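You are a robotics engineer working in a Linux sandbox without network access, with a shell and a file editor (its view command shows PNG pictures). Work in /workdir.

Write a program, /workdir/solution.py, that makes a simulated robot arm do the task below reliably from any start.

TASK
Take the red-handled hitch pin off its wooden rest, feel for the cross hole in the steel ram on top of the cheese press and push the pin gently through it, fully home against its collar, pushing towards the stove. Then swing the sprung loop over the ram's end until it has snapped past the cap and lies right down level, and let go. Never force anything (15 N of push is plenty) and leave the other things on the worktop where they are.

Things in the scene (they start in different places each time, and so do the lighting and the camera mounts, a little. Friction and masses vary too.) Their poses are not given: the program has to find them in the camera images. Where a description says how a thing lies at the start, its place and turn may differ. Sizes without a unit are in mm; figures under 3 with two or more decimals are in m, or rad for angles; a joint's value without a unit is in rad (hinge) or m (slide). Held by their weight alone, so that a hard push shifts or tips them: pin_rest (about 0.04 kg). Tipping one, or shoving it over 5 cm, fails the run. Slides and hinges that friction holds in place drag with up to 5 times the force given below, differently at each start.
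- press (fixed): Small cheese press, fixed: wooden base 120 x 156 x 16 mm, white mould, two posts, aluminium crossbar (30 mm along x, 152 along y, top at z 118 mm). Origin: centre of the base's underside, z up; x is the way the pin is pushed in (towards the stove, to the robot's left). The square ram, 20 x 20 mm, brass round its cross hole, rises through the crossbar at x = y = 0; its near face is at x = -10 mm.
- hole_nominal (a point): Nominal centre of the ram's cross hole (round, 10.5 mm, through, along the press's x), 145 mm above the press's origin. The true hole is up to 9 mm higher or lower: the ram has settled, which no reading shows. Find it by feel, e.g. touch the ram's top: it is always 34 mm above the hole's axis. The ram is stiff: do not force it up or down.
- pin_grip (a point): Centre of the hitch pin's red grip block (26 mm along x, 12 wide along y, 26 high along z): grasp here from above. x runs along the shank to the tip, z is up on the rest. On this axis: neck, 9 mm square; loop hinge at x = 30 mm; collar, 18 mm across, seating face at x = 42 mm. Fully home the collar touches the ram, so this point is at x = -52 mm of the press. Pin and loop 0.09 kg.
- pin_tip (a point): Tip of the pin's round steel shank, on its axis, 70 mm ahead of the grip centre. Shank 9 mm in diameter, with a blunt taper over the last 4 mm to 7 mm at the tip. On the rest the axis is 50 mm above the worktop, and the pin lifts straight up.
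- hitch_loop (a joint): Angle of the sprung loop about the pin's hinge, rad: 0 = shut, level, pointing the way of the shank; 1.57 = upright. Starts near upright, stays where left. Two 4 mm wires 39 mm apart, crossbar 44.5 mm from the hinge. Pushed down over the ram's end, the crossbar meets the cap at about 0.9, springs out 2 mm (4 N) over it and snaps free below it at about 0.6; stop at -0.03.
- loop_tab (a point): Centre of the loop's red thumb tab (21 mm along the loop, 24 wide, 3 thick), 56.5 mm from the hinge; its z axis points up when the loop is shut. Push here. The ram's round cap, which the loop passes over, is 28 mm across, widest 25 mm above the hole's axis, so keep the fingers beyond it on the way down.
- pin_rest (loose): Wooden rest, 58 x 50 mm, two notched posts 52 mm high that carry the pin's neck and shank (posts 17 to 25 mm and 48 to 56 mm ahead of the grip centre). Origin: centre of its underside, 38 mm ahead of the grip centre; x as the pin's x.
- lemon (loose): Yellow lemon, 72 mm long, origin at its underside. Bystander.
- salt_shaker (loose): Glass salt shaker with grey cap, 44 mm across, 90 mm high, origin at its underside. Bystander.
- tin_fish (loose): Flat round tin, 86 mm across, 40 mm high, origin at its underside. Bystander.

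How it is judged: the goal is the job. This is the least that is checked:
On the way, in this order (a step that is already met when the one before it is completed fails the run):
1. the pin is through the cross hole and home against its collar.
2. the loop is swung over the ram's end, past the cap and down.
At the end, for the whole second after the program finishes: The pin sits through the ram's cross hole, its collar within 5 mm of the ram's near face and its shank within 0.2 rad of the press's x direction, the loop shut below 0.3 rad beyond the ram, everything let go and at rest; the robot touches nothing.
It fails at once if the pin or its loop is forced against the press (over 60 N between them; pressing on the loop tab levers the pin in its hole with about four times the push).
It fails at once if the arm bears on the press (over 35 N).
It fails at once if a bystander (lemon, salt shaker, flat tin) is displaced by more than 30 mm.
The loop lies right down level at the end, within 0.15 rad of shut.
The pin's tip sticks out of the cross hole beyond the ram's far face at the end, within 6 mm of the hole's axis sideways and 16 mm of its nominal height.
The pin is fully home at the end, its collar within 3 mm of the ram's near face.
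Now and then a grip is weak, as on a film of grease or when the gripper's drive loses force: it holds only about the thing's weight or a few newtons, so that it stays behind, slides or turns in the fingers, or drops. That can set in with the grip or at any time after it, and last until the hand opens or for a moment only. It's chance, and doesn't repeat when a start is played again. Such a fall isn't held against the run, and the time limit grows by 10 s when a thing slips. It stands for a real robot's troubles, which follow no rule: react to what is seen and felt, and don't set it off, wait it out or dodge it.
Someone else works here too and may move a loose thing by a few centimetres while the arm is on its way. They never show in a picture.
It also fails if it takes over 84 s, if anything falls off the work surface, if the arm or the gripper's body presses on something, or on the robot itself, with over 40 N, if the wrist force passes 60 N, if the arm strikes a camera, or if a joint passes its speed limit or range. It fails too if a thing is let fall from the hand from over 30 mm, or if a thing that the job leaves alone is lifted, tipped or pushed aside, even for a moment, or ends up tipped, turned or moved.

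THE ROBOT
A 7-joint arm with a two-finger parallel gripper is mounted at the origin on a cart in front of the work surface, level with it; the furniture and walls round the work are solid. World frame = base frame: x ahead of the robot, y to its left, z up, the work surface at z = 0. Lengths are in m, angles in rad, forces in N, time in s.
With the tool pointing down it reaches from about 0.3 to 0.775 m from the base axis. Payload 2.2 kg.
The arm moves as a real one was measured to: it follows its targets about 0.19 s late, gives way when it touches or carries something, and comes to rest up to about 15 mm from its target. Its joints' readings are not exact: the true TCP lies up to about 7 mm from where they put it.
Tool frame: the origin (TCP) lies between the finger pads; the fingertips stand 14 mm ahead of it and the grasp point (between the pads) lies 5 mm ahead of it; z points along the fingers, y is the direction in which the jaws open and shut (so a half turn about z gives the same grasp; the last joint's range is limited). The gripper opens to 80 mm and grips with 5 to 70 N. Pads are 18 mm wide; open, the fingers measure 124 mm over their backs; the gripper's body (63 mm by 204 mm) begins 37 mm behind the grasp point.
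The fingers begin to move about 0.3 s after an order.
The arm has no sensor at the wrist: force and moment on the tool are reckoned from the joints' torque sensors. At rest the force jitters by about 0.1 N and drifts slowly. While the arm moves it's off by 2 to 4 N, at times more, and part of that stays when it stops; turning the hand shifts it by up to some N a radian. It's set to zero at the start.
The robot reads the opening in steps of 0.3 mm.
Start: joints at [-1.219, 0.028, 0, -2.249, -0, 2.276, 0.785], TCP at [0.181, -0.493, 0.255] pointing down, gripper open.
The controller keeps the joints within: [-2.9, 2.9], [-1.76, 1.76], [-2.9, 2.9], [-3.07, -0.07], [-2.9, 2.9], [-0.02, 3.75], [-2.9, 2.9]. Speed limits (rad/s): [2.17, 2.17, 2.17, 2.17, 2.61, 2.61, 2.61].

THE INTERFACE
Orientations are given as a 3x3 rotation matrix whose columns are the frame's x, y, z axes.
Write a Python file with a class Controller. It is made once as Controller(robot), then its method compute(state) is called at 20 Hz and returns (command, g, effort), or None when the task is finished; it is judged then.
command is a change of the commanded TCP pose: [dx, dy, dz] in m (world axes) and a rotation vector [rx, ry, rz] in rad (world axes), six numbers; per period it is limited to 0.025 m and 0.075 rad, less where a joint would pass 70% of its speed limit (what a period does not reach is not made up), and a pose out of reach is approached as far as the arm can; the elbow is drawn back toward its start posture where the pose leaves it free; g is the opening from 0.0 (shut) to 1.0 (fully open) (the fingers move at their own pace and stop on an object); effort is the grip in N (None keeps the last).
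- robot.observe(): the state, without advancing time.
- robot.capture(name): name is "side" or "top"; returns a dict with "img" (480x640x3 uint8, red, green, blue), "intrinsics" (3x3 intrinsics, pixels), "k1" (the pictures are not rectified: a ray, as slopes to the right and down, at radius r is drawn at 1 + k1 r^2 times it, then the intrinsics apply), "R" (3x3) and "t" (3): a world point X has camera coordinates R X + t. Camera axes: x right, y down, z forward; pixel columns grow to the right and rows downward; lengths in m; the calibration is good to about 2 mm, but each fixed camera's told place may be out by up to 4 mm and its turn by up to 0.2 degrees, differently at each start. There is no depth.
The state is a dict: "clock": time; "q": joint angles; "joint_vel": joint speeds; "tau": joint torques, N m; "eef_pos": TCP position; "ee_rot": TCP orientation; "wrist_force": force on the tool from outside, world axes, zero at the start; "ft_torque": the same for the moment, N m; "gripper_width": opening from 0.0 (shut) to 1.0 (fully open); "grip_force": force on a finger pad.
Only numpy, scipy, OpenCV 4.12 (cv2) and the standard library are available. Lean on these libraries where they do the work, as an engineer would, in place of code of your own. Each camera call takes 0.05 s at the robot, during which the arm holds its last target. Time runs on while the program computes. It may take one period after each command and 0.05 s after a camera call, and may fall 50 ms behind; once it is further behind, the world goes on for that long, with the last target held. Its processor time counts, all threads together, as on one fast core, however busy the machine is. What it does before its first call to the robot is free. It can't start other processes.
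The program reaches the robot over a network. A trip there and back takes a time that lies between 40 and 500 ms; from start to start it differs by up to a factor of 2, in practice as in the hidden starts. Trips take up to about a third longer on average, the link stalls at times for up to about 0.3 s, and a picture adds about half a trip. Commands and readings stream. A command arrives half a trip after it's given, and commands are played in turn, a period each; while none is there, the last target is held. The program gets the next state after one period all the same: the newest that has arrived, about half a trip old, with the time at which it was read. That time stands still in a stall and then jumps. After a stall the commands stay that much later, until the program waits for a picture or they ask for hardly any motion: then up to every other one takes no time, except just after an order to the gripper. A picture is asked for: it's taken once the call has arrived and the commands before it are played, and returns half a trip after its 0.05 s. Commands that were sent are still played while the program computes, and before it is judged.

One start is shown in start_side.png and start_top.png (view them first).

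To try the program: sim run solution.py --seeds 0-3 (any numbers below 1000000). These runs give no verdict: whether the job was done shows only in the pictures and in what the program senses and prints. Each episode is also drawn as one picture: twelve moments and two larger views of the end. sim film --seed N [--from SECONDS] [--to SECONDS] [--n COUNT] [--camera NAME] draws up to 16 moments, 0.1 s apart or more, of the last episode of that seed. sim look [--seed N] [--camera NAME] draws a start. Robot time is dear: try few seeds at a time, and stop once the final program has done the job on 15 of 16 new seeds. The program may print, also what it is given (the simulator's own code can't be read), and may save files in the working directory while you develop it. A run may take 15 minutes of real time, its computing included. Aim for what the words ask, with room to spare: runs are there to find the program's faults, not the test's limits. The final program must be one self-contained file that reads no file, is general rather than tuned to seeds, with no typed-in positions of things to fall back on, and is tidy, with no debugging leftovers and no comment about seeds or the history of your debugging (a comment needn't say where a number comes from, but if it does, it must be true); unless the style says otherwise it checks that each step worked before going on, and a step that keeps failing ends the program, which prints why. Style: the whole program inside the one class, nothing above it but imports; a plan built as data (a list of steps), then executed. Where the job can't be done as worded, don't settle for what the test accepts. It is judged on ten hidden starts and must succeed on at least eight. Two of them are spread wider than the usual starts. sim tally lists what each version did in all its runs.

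View /workdir/start_side.png

View /workdir/start_top.png

```bash
cd /workdir; ls -la; sim --help; sim run --help; sim look --help; sim film --help; nproc; python3 -c "import cv2,scipy,numpy;print(cv2.__version__,scipy.__version__,numpy.__version__)"; pip list 2>/dev/null
```

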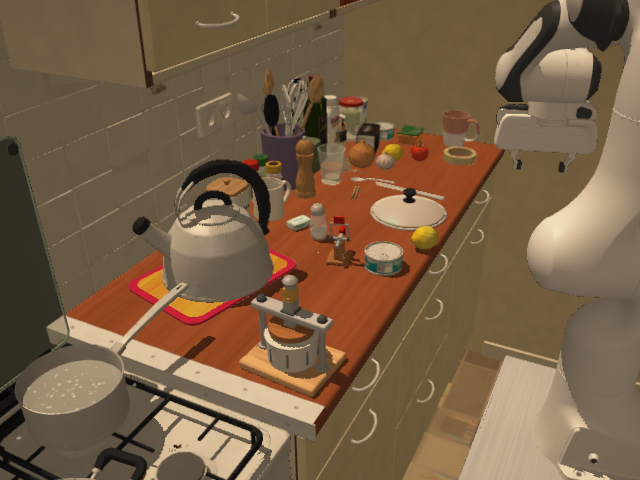

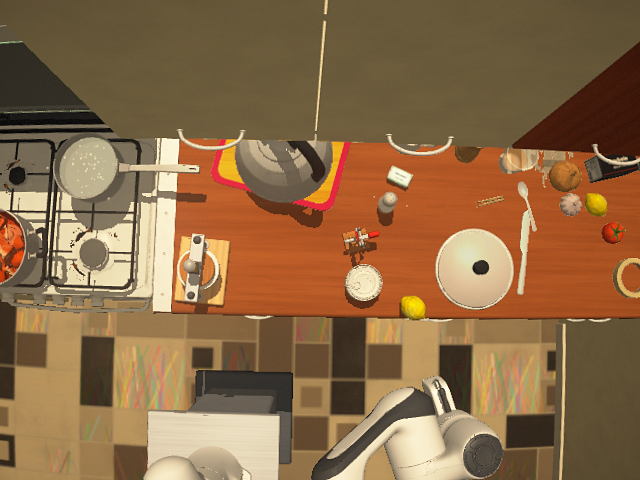

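```text
total 796
drwxr-xr-x  3 agent agent   4096 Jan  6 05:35 .
drwxr-xr-x 23 root  root    4096 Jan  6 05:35 ..
drwxr-xr-x  2 agent agent   4096 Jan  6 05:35 pics
-rw-r--r--  1 agent agent 365921 Jan  1  1970 start_side.png
-rw-r--r--  1 agent agent 432642 Jan  1  1970 start_top.png
usage: sim [-h] {run,look,film,tally} ...

positional arguments:
  {run,look,film,tally}

options:
  -h, --help            show this help message and exit
usage: sim run [-h] [--seeds SEEDS] [--film] program

positional arguments:
  program

options:
  -h, --help     show this help message and exit
  --seeds SEEDS
  --film
usage: sim look [-h] [--seed SEED] [--camera CAMERA]

options:
  -h, --help       show this help message and exit
  --seed SEED
  --camera CAMERA
usage: sim film [-h] [--seed SEED] [--from START] [--to STOP] [--n N]
                [--camera CAMERA]

options:
  -h, --help       show this help message and exit
  --seed SEED
  --from START
  --to STOP
  --n N
  --camera CAMERA
4
4.12.0 1.16.1 2.3.5
```

```bash
cd /workdir; mkdir -p data; cat > cap.py <<'E'
import numpy as np, pickle, time, os
class Controller:
    def __init__(s, robot):
        s.r=robot
    def compute(s, st):
        d={'st':st}
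        for n in('side','top'):
            d[n]=s.r.capture(n)
            print(n,d[n]['intrinsics'].round(1).tolist(),d[n]['k1'],(-d[n]['R'].T@d[n]['t']).round(4),d[n]['R'].round(3).tolist(), s.r.observe()['clock'])
        print(st)
        pickle.dump(d,open('/workdir/data/c_%d.pkl'%(time.time()*1000),'wb'))
        return None
E
time sim run cap.py --seeds 0-11; ls data pics; sim tally
```

```text
seed 0: ran (1.58 s)
  peaks (forces smoothed over 0.04 s; joint_speed as a share of its limit): {'wrist_N': 0.06, 'joint_speed': 0.0}
  printed:
    side [[639.9, 0.0, 334.2], [0.0, 639.9, 242.7], [0.0, 0.0, 1.0]] -0.044326226700361245 [0.0096 0.8106 0.7483] [[-0.898, -0.439, -0.014], [-0.199, 0.436, -0.878], [0.391, -0.786, -0.479]] 0.1083
    top [[597.8, 0.0, 317.4], [0.0, 597.8, 240.7], [0.0, 0.0, 1.0]] -0.19475063247493998 [ 0.4076 -0.2057  1.4153] [[0.004, -1.0, 0.002], [-0.994, -0.004, -0.108], [0.108, -0.002, -0.994]] 0.25
    {'clock': 0.0, 'q': array([-1.21910334e+00,  3.00245759e-02,  1.06345185e-04, -2.24982143e+00,
           -6.35135296e-08,  2.27594852e+00,  7.85406153e-01]), 'joint_vel': array([-0.00106695, -0.00059464, -0.00098506, -0.00068658,  0.00024808,
            0.00149059,  0.00014829]), 'tau': array([-5.60681432e-03, -2.95623080e+01,  3.15221530e-02,  2.12604322e+01,
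            4.74729910e-01,  2.39588506e+00,  5.19953430e-02]), 'eef_pos': array([ 0.1806718 , -0.49220065,  0.25302813]), 'ee_rot': array([[ 3.44576300e-01, -9.38757358e-01, -1.34006726e-03],
           [-9.38750224e-01, -3.44578906e-01,  3.65984855e-03],
           [-3.89746867e-03, -3.10863577e-06, -9.99992405e-01]]), 'wrist_force': array([0., 0., 0.]), 'ft_torque': array([-0.00330283, -0.00213639, -0.00496798]), 'grip_force': 0.0, 'gripper_width': 1.0005341614906833}
seed 1: ran (1.56 s)
  peaks (forces smoothed over 0.04 s; joint_speed as a share of its limit): {'wrist_N': 0.06, 'joint_speed': 0.0}
  printed:
    side [[639.9, 0.0, 334.2], [0.0, 639.9, 242.7], [0.0, 0.0, 1.0]] -0.044326226700361245 [0.0272 0.8158 0.7713] [[-0.906, -0.424, -0.008], [-0.205, 0.453, -0.867], [0.371, -0.784, -0.498]] 0.1083
    top [[597.8, 0.0, 317.4], [0.0, 597.8, 240.7], [0.0, 0.0, 1.0]] -0.19475063247493998 [ 0.4099 -0.2171  1.4125] [[-0.019, -1.0, 0.006], [-0.996, 0.019, -0.084], [0.084, -0.008, -0.996]] 0.2333
    {'clock': 0.0, 'q': array([-1.21909937e+00,  3.00282087e-02,  1.00817056e-04, -2.24982537e+00,
            1.05626356e-06,  2.27595901e+00,  7.85398318e-01]), 'joint_vel': array([-0.00090993, -0.00019588,  0.00106351,  0.00024232,  0.00038286,
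            0.00067555,  0.00045592]), 'tau': array([-4.85991853e-03, -2.95567504e+01,  3.41939006e-02,  2.12670479e+01,
            4.79680562e-01,  2.39801957e+00,  5.19083257e-02]), 'eef_pos': array([ 0.18067124, -0.49220119,  0.25302543]), 'ee_rot': array([[ 3.44581511e-01, -9.38755448e-01, -1.33841499e-03],
           [-9.38748323e-01, -3.44584110e-01,  3.65735902e-03],
           [-3.89456225e-03, -3.82347224e-06, -9.99992416e-01]]), 'wrist_force': array([0., 0., 0.]), 'ft_torque': array([ 0.00490246, -0.01121659,  0.00331854]), 'grip_force': 0.0, 'gripper_width': 1.0005341614906833}
seed 2: ran (1.52 s)
  peaks (forces smoothed over 0.04 s; joint_speed as a share of its limit): {'wrist_N': 0.06, 'joint_speed': 0.0}
  printed:
    side [[639.9, 0.0, 334.2], [0.0, 639.9, 242.7], [0.0, 0.0, 1.0]] -0.044326226700361245 [0.0317 0.8095 0.766 ] [[-0.896, -0.444, -0.022], [-0.202, 0.449, -0.87], [0.396, -0.775, -0.492]] 0.1
    top [[597.8, 0.0, 317.4], [0.0, 597.8, 240.7], [0.0, 0.0, 1.0]] -0.19475063247493998 [ 0.3944 -0.2237  1.4391] [[-0.029, -1.0, -0.005], [-0.994, 0.029, -0.104], [0.104, 0.002, -0.995]] 0.2083
    {'clock': 0.0, 'q': array([-1.21909404e+00,  3.00283443e-02,  1.03366531e-04, -2.24982180e+00,
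           -3.25645715e-06,  2.27596219e+00,  7.85400960e-01]), 'joint_vel': array([ 0.00067614,  0.00023253,  0.00054767, -0.00146937,  0.00025031,
            0.00012768,  0.000124  ]), 'tau': array([-5.70707580e-03, -2.95618516e+01,  2.58876071e-02,  2.12603716e+01,
            4.76252478e-01,  2.39626225e+00,  4.59839048e-02]), 'eef_pos': array([ 0.18067543, -0.49220184,  0.25302718]), 'ee_rot': array([[ 3.44589065e-01, -9.38752674e-01, -1.33917357e-03],
           [-9.38745578e-01, -3.44591668e-01,  3.65002812e-03],
           [-3.88794172e-03, -6.16509561e-07, -9.99992442e-01]]), 'wrist_force': array([0., 0., 0.]), 'ft_torque': array([ 0.00123467,  0.00644134, -0.00350819]), 'grip_force': 0.0, 'gripper_width': 1.0005341614906833}
seed 3: ran (1.53 s)
  peaks (forces smoothed over 0.04 s; joint_speed as a share of its limit): {'wrist_N': 0.06, 'joint_speed': 0.0}
  printed:
    side [[639.9, 0.0, 334.2], [0.0, 639.9, 242.7], [0.0, 0.0, 1.0]] -0.044326226700361245 [0.0093 0.8061 0.7624] [[-0.879, -0.476, 0.025], [-0.256, 0.427, -0.867], [0.402, -0.769, -0.497]] 0.0917
    top [[597.8, 0.0, 317.4], [0.0, 597.8, 240.7], [0.0, 0.0, 1.0]] -0.19475063247493998 [ 0.4099 -0.2242  1.4344] [[-0.013, -1.0, -0.005], [-0.996, 0.013, -0.091], [0.091, 0.004, -0.996]] 0.2083
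    {'clock': 0.0, 'q': array([-1.21909788e+00,  3.00276311e-02,  9.94073258e-05, -2.24982225e+00,
            6.39136696e-06,  2.27595692e+00,  7.85402210e-01]), 'joint_vel': array([ 1.15658531e-04,  4.44450611e-04, -3.07698953e-04, -1.21936741e-03,
           -2.69897151e-04, -7.92804325e-04, -1.60208325e-05]), 'tau': array([-6.46490083e-05, -2.95594783e+01,  2.87891761e-02,  2.12552961e+01,
            4.76107990e-01,  2.39948803e+00,  5.30682235e-02]), 'eef_pos': array([ 0.18067206, -0.49220179,  0.2530269 ]), 'ee_rot': array([[ 3.44574690e-01, -9.38757958e-01, -1.33408485e-03],
           [-9.38750834e-01, -3.44577273e-01,  3.65722867e-03],
           [-3.89294784e-03, -7.81517256e-06, -9.99992422e-01]]), 'wrist_force': array([0., 0., 0.]), 'ft_torque': array([-0.0032628 , -0.00453588, -0.00693615]), 'grip_force': 0.0, 'gripper_width': 1.0005341614906833}
seed 4: ran (1.58 s)
  peaks (forces smoothed over 0.04 s; joint_speed as a share of its limit): {'wrist_N': 0.06, 'joint_speed': 0.0}
  printed:
    side [[639.9, 0.0, 334.2], [0.0, 639.9, 242.7], [0.0, 0.0, 1.0]] -0.044326226700361245 [0.0163 0.8177 0.7718] [[-0.887, -0.462, 0.022], [-0.24, 0.419, -0.876], [0.395, -0.782, -0.482]] 0.1167
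    top [[597.8, 0.0, 317.4], [0.0, 597.8, 240.7], [0.0, 0.0, 1.0]] -0.19475063247493998 [ 0.4117 -0.2186  1.4099] [[-0.032, -0.999, 0.005], [-0.993, 0.031, -0.11], [0.11, -0.009, -0.994]] 0.2583
    {'clock': 0.0, 'q': array([-1.21909844e+00,  3.00283756e-02,  1.02247169e-04, -2.24981907e+00,
            1.88314911e-06,  2.27595665e+00,  7.85393608e-01]), 'joint_vel': array([-3.03653088e-04, -6.26766493e-04, -5.88748300e-04, -4.33339886e-04,
            1.41916823e-04, -3.54568928e-04, -1.88048232e-05]), 'tau': array([-3.71262952e-03, -2.95663494e+01,  2.67582436e-02,  2.12613908e+01,
            4.73579763e-01,  2.40357873e+00,  4.46375736e-02]), 'eef_pos': array([ 0.18067316, -0.4922026 ,  0.25302786]), 'ee_rot': array([[ 3.44587654e-01, -9.38753196e-01, -1.33649025e-03],
           [-9.38746084e-01, -3.44590246e-01,  3.65404078e-03],
           [-3.89078397e-03, -4.51235237e-06, -9.99992431e-01]]), 'wrist_force': array([0., 0., 0.]), 'ft_torque': array([ 0.01288332, -0.00925334,  0.01383521]), 'grip_force': 0.0, 'gripper_width': 1.0005341614906833}
seed 5: ran (1.56 s)
  peaks (forces smoothed over 0.04 s; joint_speed as a share of its limit): {'wrist_N': 0.06, 'joint_speed': 0.0}
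  printed:
    side [[639.9, 0.0, 334.2], [0.0, 639.9, 242.7], [0.0, 0.0, 1.0]] -0.044326226700361245 [0.0392 0.8058 0.7561] [[-0.903, -0.429, -0.019], [-0.199, 0.459, -0.866], [0.38, -0.778, -0.5]] 0.1083
    top [[597.8, 0.0, 317.4], [0.0, 597.8, 240.7], [0.0, 0.0, 1.0]] -0.19475063247493998 [ 0.3854 -0.2181  1.4393] [[-0.018, -1.0, 0.002], [-0.993, 0.018, -0.116], [0.116, -0.004, -0.993]] 0.2333
    {'clock': 0.0, 'q': array([-1.21909758e+00,  3.00241724e-02,  1.01216447e-04, -2.24982829e+00,
            2.63617117e-06,  2.27595167e+00,  7.85392407e-01]), 'joint_vel': array([-0.00051986, -0.00110175,  0.00023071, -0.00070331,  0.0002034 ,
           -0.00149372, -0.00064135]), 'tau': array([-1.39456267e-03, -2.95676993e+01,  3.18518849e-02,  2.12527380e+01,
            4.72576878e-01,  2.39488202e+00,  5.42633212e-02]), 'eef_pos': array([ 0.18067166, -0.49219855,  0.25302565]), 'ee_rot': array([[ 3.44588145e-01, -9.38753011e-01, -1.33942698e-03],
           [-9.38745862e-01, -3.44590748e-01,  3.66361632e-03],
           [-3.90078500e-03, -5.05721827e-06, -9.99992392e-01]]), 'wrist_force': array([0., 0., 0.]), 'ft_torque': array([-0.00108879,  0.00291434,  0.00467172]), 'grip_force': 0.0, 'gripper_width': 1.0005341614906833}
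seed 6: ran (1.52 s)
  peaks (forces smoothed over 0.04 s; joint_speed as a share of its limit): {'wrist_N': 0.06, 'joint_speed': 0.0}
  printed:
    side [[639.9, 0.0, 334.2], [0.0, 639.9, 242.7], [0.0, 0.0, 1.0]] -0.044326226700361245 [0.0133 0.8036 0.771 ] [[-0.889, -0.458, 0.0], [-0.232, 0.449, -0.863], [0.395, -0.767, -0.505]] 0.0917
    top [[597.8, 0.0, 317.4], [0.0, 597.8, 240.7], [0.0, 0.0, 1.0]] -0.19475063247493998 [ 0.3941 -0.2373  1.4388] [[0.023, -1.0, -0.003], [-0.995, -0.023, -0.101], [0.101, 0.006, -0.995]] 0.2083
    {'clock': 0.0, 'q': array([-1.21910369e+00,  3.00235213e-02,  1.01073270e-04, -2.24982395e+00,
           -4.57381169e-06,  2.27596151e+00,  7.85399266e-01]), 'joint_vel': array([ 7.75816742e-05, -7.10823850e-04, -4.38447708e-04, -3.53917657e-04,
           -5.13550859e-05, -4.20170031e-04,  8.28804474e-05]), 'tau': array([ 1.00049688e-03, -2.95570384e+01,  3.17593333e-02,  2.12614292e+01,
            4.70121110e-01,  2.39911101e+00,  4.80281080e-02]), 'eef_pos': array([ 0.18066921, -0.49220348,  0.25302872]), 'ee_rot': array([[ 3.44580244e-01, -9.38755912e-01, -1.33945184e-03],
           [-9.38748824e-01, -3.44582847e-01,  3.64780852e-03],
           [-3.88595394e-03,  4.46090156e-07, -9.99992450e-01]]), 'wrist_force': array([0., 0., 0.]), 'ft_torque': array([0.00566794, 0.00206262, 0.00262883]), 'grip_force': 0.0, 'gripper_width': 1.0005341614906833}
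seed 7: ran (1.6 s)
  peaks (forces smoothed over 0.04 s; joint_speed as a share of its limit): {'wrist_N': 0.06, 'joint_speed': 0.0}
  printed:
    side [[639.9, 0.0, 334.2], [0.0, 639.9, 242.7], [0.0, 0.0, 1.0]] -0.044326226700361245 [0.0119 0.7904 0.7414] [[-0.884, -0.466, 0.019], [-0.238, 0.416, -0.878], [0.401, -0.781, -0.479]] 0.1167
    top [[597.8, 0.0, 317.4], [0.0, 597.8, 240.7], [0.0, 0.0, 1.0]] -0.19475063247493998 [ 0.4117 -0.2071  1.4087] [[-0.017, -1.0, 0.026], [-0.996, 0.014, -0.089], [0.089, -0.027, -0.996]] 0.2667
    {'clock': 0.0, 'q': array([-1.21910224e+00,  3.00285107e-02,  1.00228665e-04, -2.24982981e+00,
            1.91510411e-06,  2.27595295e+00,  7.85399057e-01]), 'joint_vel': array([ 5.54026797e-05, -5.56955970e-05,  7.85352458e-04, -1.30194575e-03,
            1.25777854e-04,  2.80591004e-04, -4.20897452e-04]), 'tau': array([ 5.79685816e-03, -2.95657053e+01,  2.25161636e-02,  2.12665722e+01,
            4.73171136e-01,  2.38991006e+00,  5.24038159e-02]), 'eef_pos': array([ 0.18066857, -0.49219896,  0.25302282]), 'ee_rot': array([[ 3.44577036e-01, -9.38757086e-01, -1.34152634e-03],
           [-9.38749921e-01, -3.44579648e-01,  3.66772123e-03],
           [-3.90536197e-03, -4.45476937e-06, -9.99992374e-01]]), 'wrist_force': array([0., 0., 0.]), 'ft_torque': array([-0.0069187 ,  0.00463335,  0.01255204]), 'grip_force': 0.0, 'gripper_width': 1.0005341614906833}
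seed 8: ran (1.53 s)
  peaks (forces smoothed over 0.04 s; joint_speed as a share of its limit): {'wrist_N': 0.06, 'joint_speed': 0.0}
  printed:
    side [[639.9, 0.0, 334.2], [0.0, 639.9, 242.7], [0.0, 0.0, 1.0]] -0.044326226700361245 [0.0387 0.8198 0.7639] [[-0.9, -0.435, -0.014], [-0.204, 0.45, -0.869], [0.385, -0.78, -0.494]] 0.1
    top [[597.8, 0.0, 317.4], [0.0, 597.8, 240.7], [0.0, 0.0, 1.0]] -0.19475063247493998 [ 0.3844 -0.2106  1.4292] [[-0.028, -1.0, 0.011], [-0.992, 0.027, -0.12], [0.119, -0.014, -0.993]] 0.2167
    {'clock': 0.0, 'q': array([-1.21909912e+00,  3.00257844e-02,  9.40077642e-05, -2.24981956e+00,
            4.63143808e-06,  2.27596274e+00,  7.85402881e-01]), 'joint_vel': array([ 4.96733812e-05, -1.37090987e-04, -7.59974671e-05, -4.26860700e-04,
            3.23578387e-05, -9.20007839e-04, -9.38157463e-04]), 'tau': array([ 5.64409277e-03, -2.95669723e+01,  2.77426454e-02,  2.12546741e+01,
            4.77327965e-01,  2.39677323e+00,  4.71766618e-02]), 'eef_pos': array([ 0.18066945, -0.49220531,  0.25302954]), 'ee_rot': array([[ 3.44568913e-01, -9.38760081e-01, -1.33190357e-03],
           [-9.38752997e-01, -3.44571487e-01,  3.64700070e-03],
           [-3.88259467e-03, -6.31459949e-06, -9.99992463e-01]]), 'wrist_force': array([0., 0., 0.]), 'ft_torque': array([-0.0014172 ,  0.00762251, -0.00810673]), 'grip_force': 0.0, 'gripper_width': 1.0005341614906833}
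seed 9: ran (1.59 s)
  peaks (forces smoothed over 0.04 s; joint_speed as a share of its limit): {'wrist_N': 0.06, 'joint_speed': 0.0}
  printed:
    side [[639.9, 0.0, 334.2], [0.0, 639.9, 242.7], [0.0, 0.0, 1.0]] -0.044326226700361245 [0.0288 0.7902 0.7559] [[-0.881, -0.473, 0.017], [-0.25, 0.434, -0.865], [0.401, -0.767, -0.501]] 0.1083
    top [[597.8, 0.0, 317.4], [0.0, 597.8, 240.7], [0.0, 0.0, 1.0]] -0.19475063247493998 [ 0.3818 -0.224   1.4353] [[0.011, -1.0, -0.013], [-0.993, -0.009, -0.119], [0.119, 0.014, -0.993]] 0.2583
    {'clock': 0.0, 'q': array([-1.21909435e+00,  3.00226180e-02,  1.07381256e-04, -2.24981472e+00,
           -4.37591462e-06,  2.27595955e+00,  7.85400755e-01]), 'joint_vel': array([-3.14416621e-04, -2.18475895e-04,  8.46027059e-05, -1.19549293e-03,
           -2.67663787e-04, -1.50803171e-05,  1.47144732e-04]), 'tau': array([-8.22831875e-03, -2.95667934e+01,  3.61044413e-02,  2.12617265e+01,
            4.72189774e-01,  2.39260161e+00,  4.40409614e-02]), 'eef_pos': array([ 0.18067808, -0.49220374,  0.25303301]), 'ee_rot': array([[ 3.44593425e-01, -9.38751078e-01, -1.33637313e-03],
           [-9.38744020e-01, -3.44596016e-01,  3.64023160e-03],
           [-3.87778020e-03,  1.12412113e-07, -9.99992481e-01]]), 'wrist_force': array([0., 0., 0.]), 'ft_torque': array([ 0.00269467,  0.00796589, -0.00046354]), 'grip_force': 0.0, 'gripper_width': 1.0005341614906833}
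seed 10: ran (1.54 s)
  peaks (forces smoothed over 0.04 s; joint_speed as a share of its limit): {'wrist_N': 0.06, 'joint_speed': 0.0}
  printed:
    side [[639.9, 0.0, 334.2], [0.0, 639.9, 242.7], [0.0, 0.0, 1.0]] -0.044326226700361245 [0.0244 0.8291 0.7469] [[-0.893, -0.449, 0.026], [-0.236, 0.418, -0.877], [0.383, -0.79, -0.48]] 0.0917
    top [[597.8, 0.0, 317.4], [0.0, 597.8, 240.7], [0.0, 0.0, 1.0]] -0.19475063247493998 [ 0.3979 -0.2206  1.4424] [[-0.029, -1.0, 0.013], [-0.994, 0.027, -0.102], [0.101, -0.015, -0.995]] 0.2167
    {'clock': 0.0, 'q': array([-1.21909942e+00,  3.00323336e-02,  1.01163071e-04, -2.24981938e+00,
            3.01820283e-06,  2.27595364e+00,  7.85396536e-01]), 'joint_vel': array([ 0.0006599 , -0.00051031,  0.0001685 , -0.00063536, -0.00024936,
           -0.00061019, -0.00048207]), 'tau': array([ 7.92582678e-04, -2.95553881e+01,  2.97133928e-02,  2.12550275e+01,
            4.78803018e-01,  2.39853304e+00,  4.40352994e-02]), 'eef_pos': array([ 0.18067188, -0.49220194,  0.25302539]), 'ee_rot': array([[ 3.44582262e-01, -9.38755173e-01, -1.33821137e-03],
           [-9.38748033e-01, -3.44584860e-01,  3.66116809e-03],
           [-3.89806786e-03, -5.33028798e-06, -9.99992402e-01]]), 'wrist_force': array([0., 0., 0.]), 'ft_torque': array([ 0.00789028, -0.00802834,  0.00643187]), 'grip_force': 0.0, 'gripper_width': 1.0005341614906833}
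seed 11: ran (1.54 s)
  peaks (forces smoothed over 0.04 s; joint_speed as a share of its limit): {'wrist_N': 0.06, 'joint_speed': 0.0}
  printed:
    side [[639.9, 0.0, 334.2], [0.0, 639.9, 242.7], [0.0, 0.0, 1.0]] -0.044326226700361245 [0.0142 0.8081 0.7512] [[-0.883, -0.468, 0.014], [-0.236, 0.419, -0.877], [0.405, -0.778, -0.481]] 0.1
    top [[597.8, 0.0, 317.4], [0.0, 597.8, 240.7], [0.0, 0.0, 1.0]] -0.19475063247493998 [ 0.3874 -0.2195  1.4096] [[0.01, -1.0, 0.0], [-0.992, -0.01, -0.126], [0.126, 0.001, -0.992]] 0.2167
    {'clock': 0.0, 'q': array([-1.21909458e+00,  3.00268646e-02,  9.55830188e-05, -2.24983227e+00,
            3.11632827e-06,  2.27596233e+00,  7.85399376e-01]), 'joint_vel': array([-0.00095135, -0.00105001, -0.00025555, -0.00092787, -0.00030825,
           -0.00064269, -0.00085926]), 'tau': array([ 5.12864403e-03, -2.95598468e+01,  1.88765710e-02,  2.12640355e+01,
            4.68711921e-01,  2.38966061e+00,  4.95424557e-02]), 'eef_pos': array([ 0.18067054, -0.4921994 ,  0.25302344]), 'ee_rot': array([[ 3.44578848e-01, -9.38756426e-01, -1.33785869e-03],
           [-9.38749292e-01, -3.44581445e-01,  3.65994461e-03],
           [-3.89679780e-03, -5.22560110e-06, -9.99992407e-01]]), 'wrist_force': array([0., 0., 0.]), 'ft_torque': array([ 0.0015644 , -0.01174164, -0.00801174]), 'grip_force': 0.0, 'gripper_width': 1.0005341614906833}
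12 run
data:
c_1799213739599.pkl
c_1799213739610.pkl
c_1799213739635.pkl
c_1799213740283.pkl
c_1799213743263.pkl
c_1799213743284.pkl
c_1799213743388.pkl
c_1799213744276.pkl
c_1799213746673.pkl
c_1799213746780.pkl
c_1799213747582.pkl
c_1799213748090.pkl

pics:
version 1, cap.py: 12 runs, on seeds 0-11; peak wrist force 0 N, highest fall 0 mm, largest shift of a thing to be left alone 0 mm
The program as it stands hasn't run.

real	0m13.313s
user	0m0.020s
sys	0m0.004s
```

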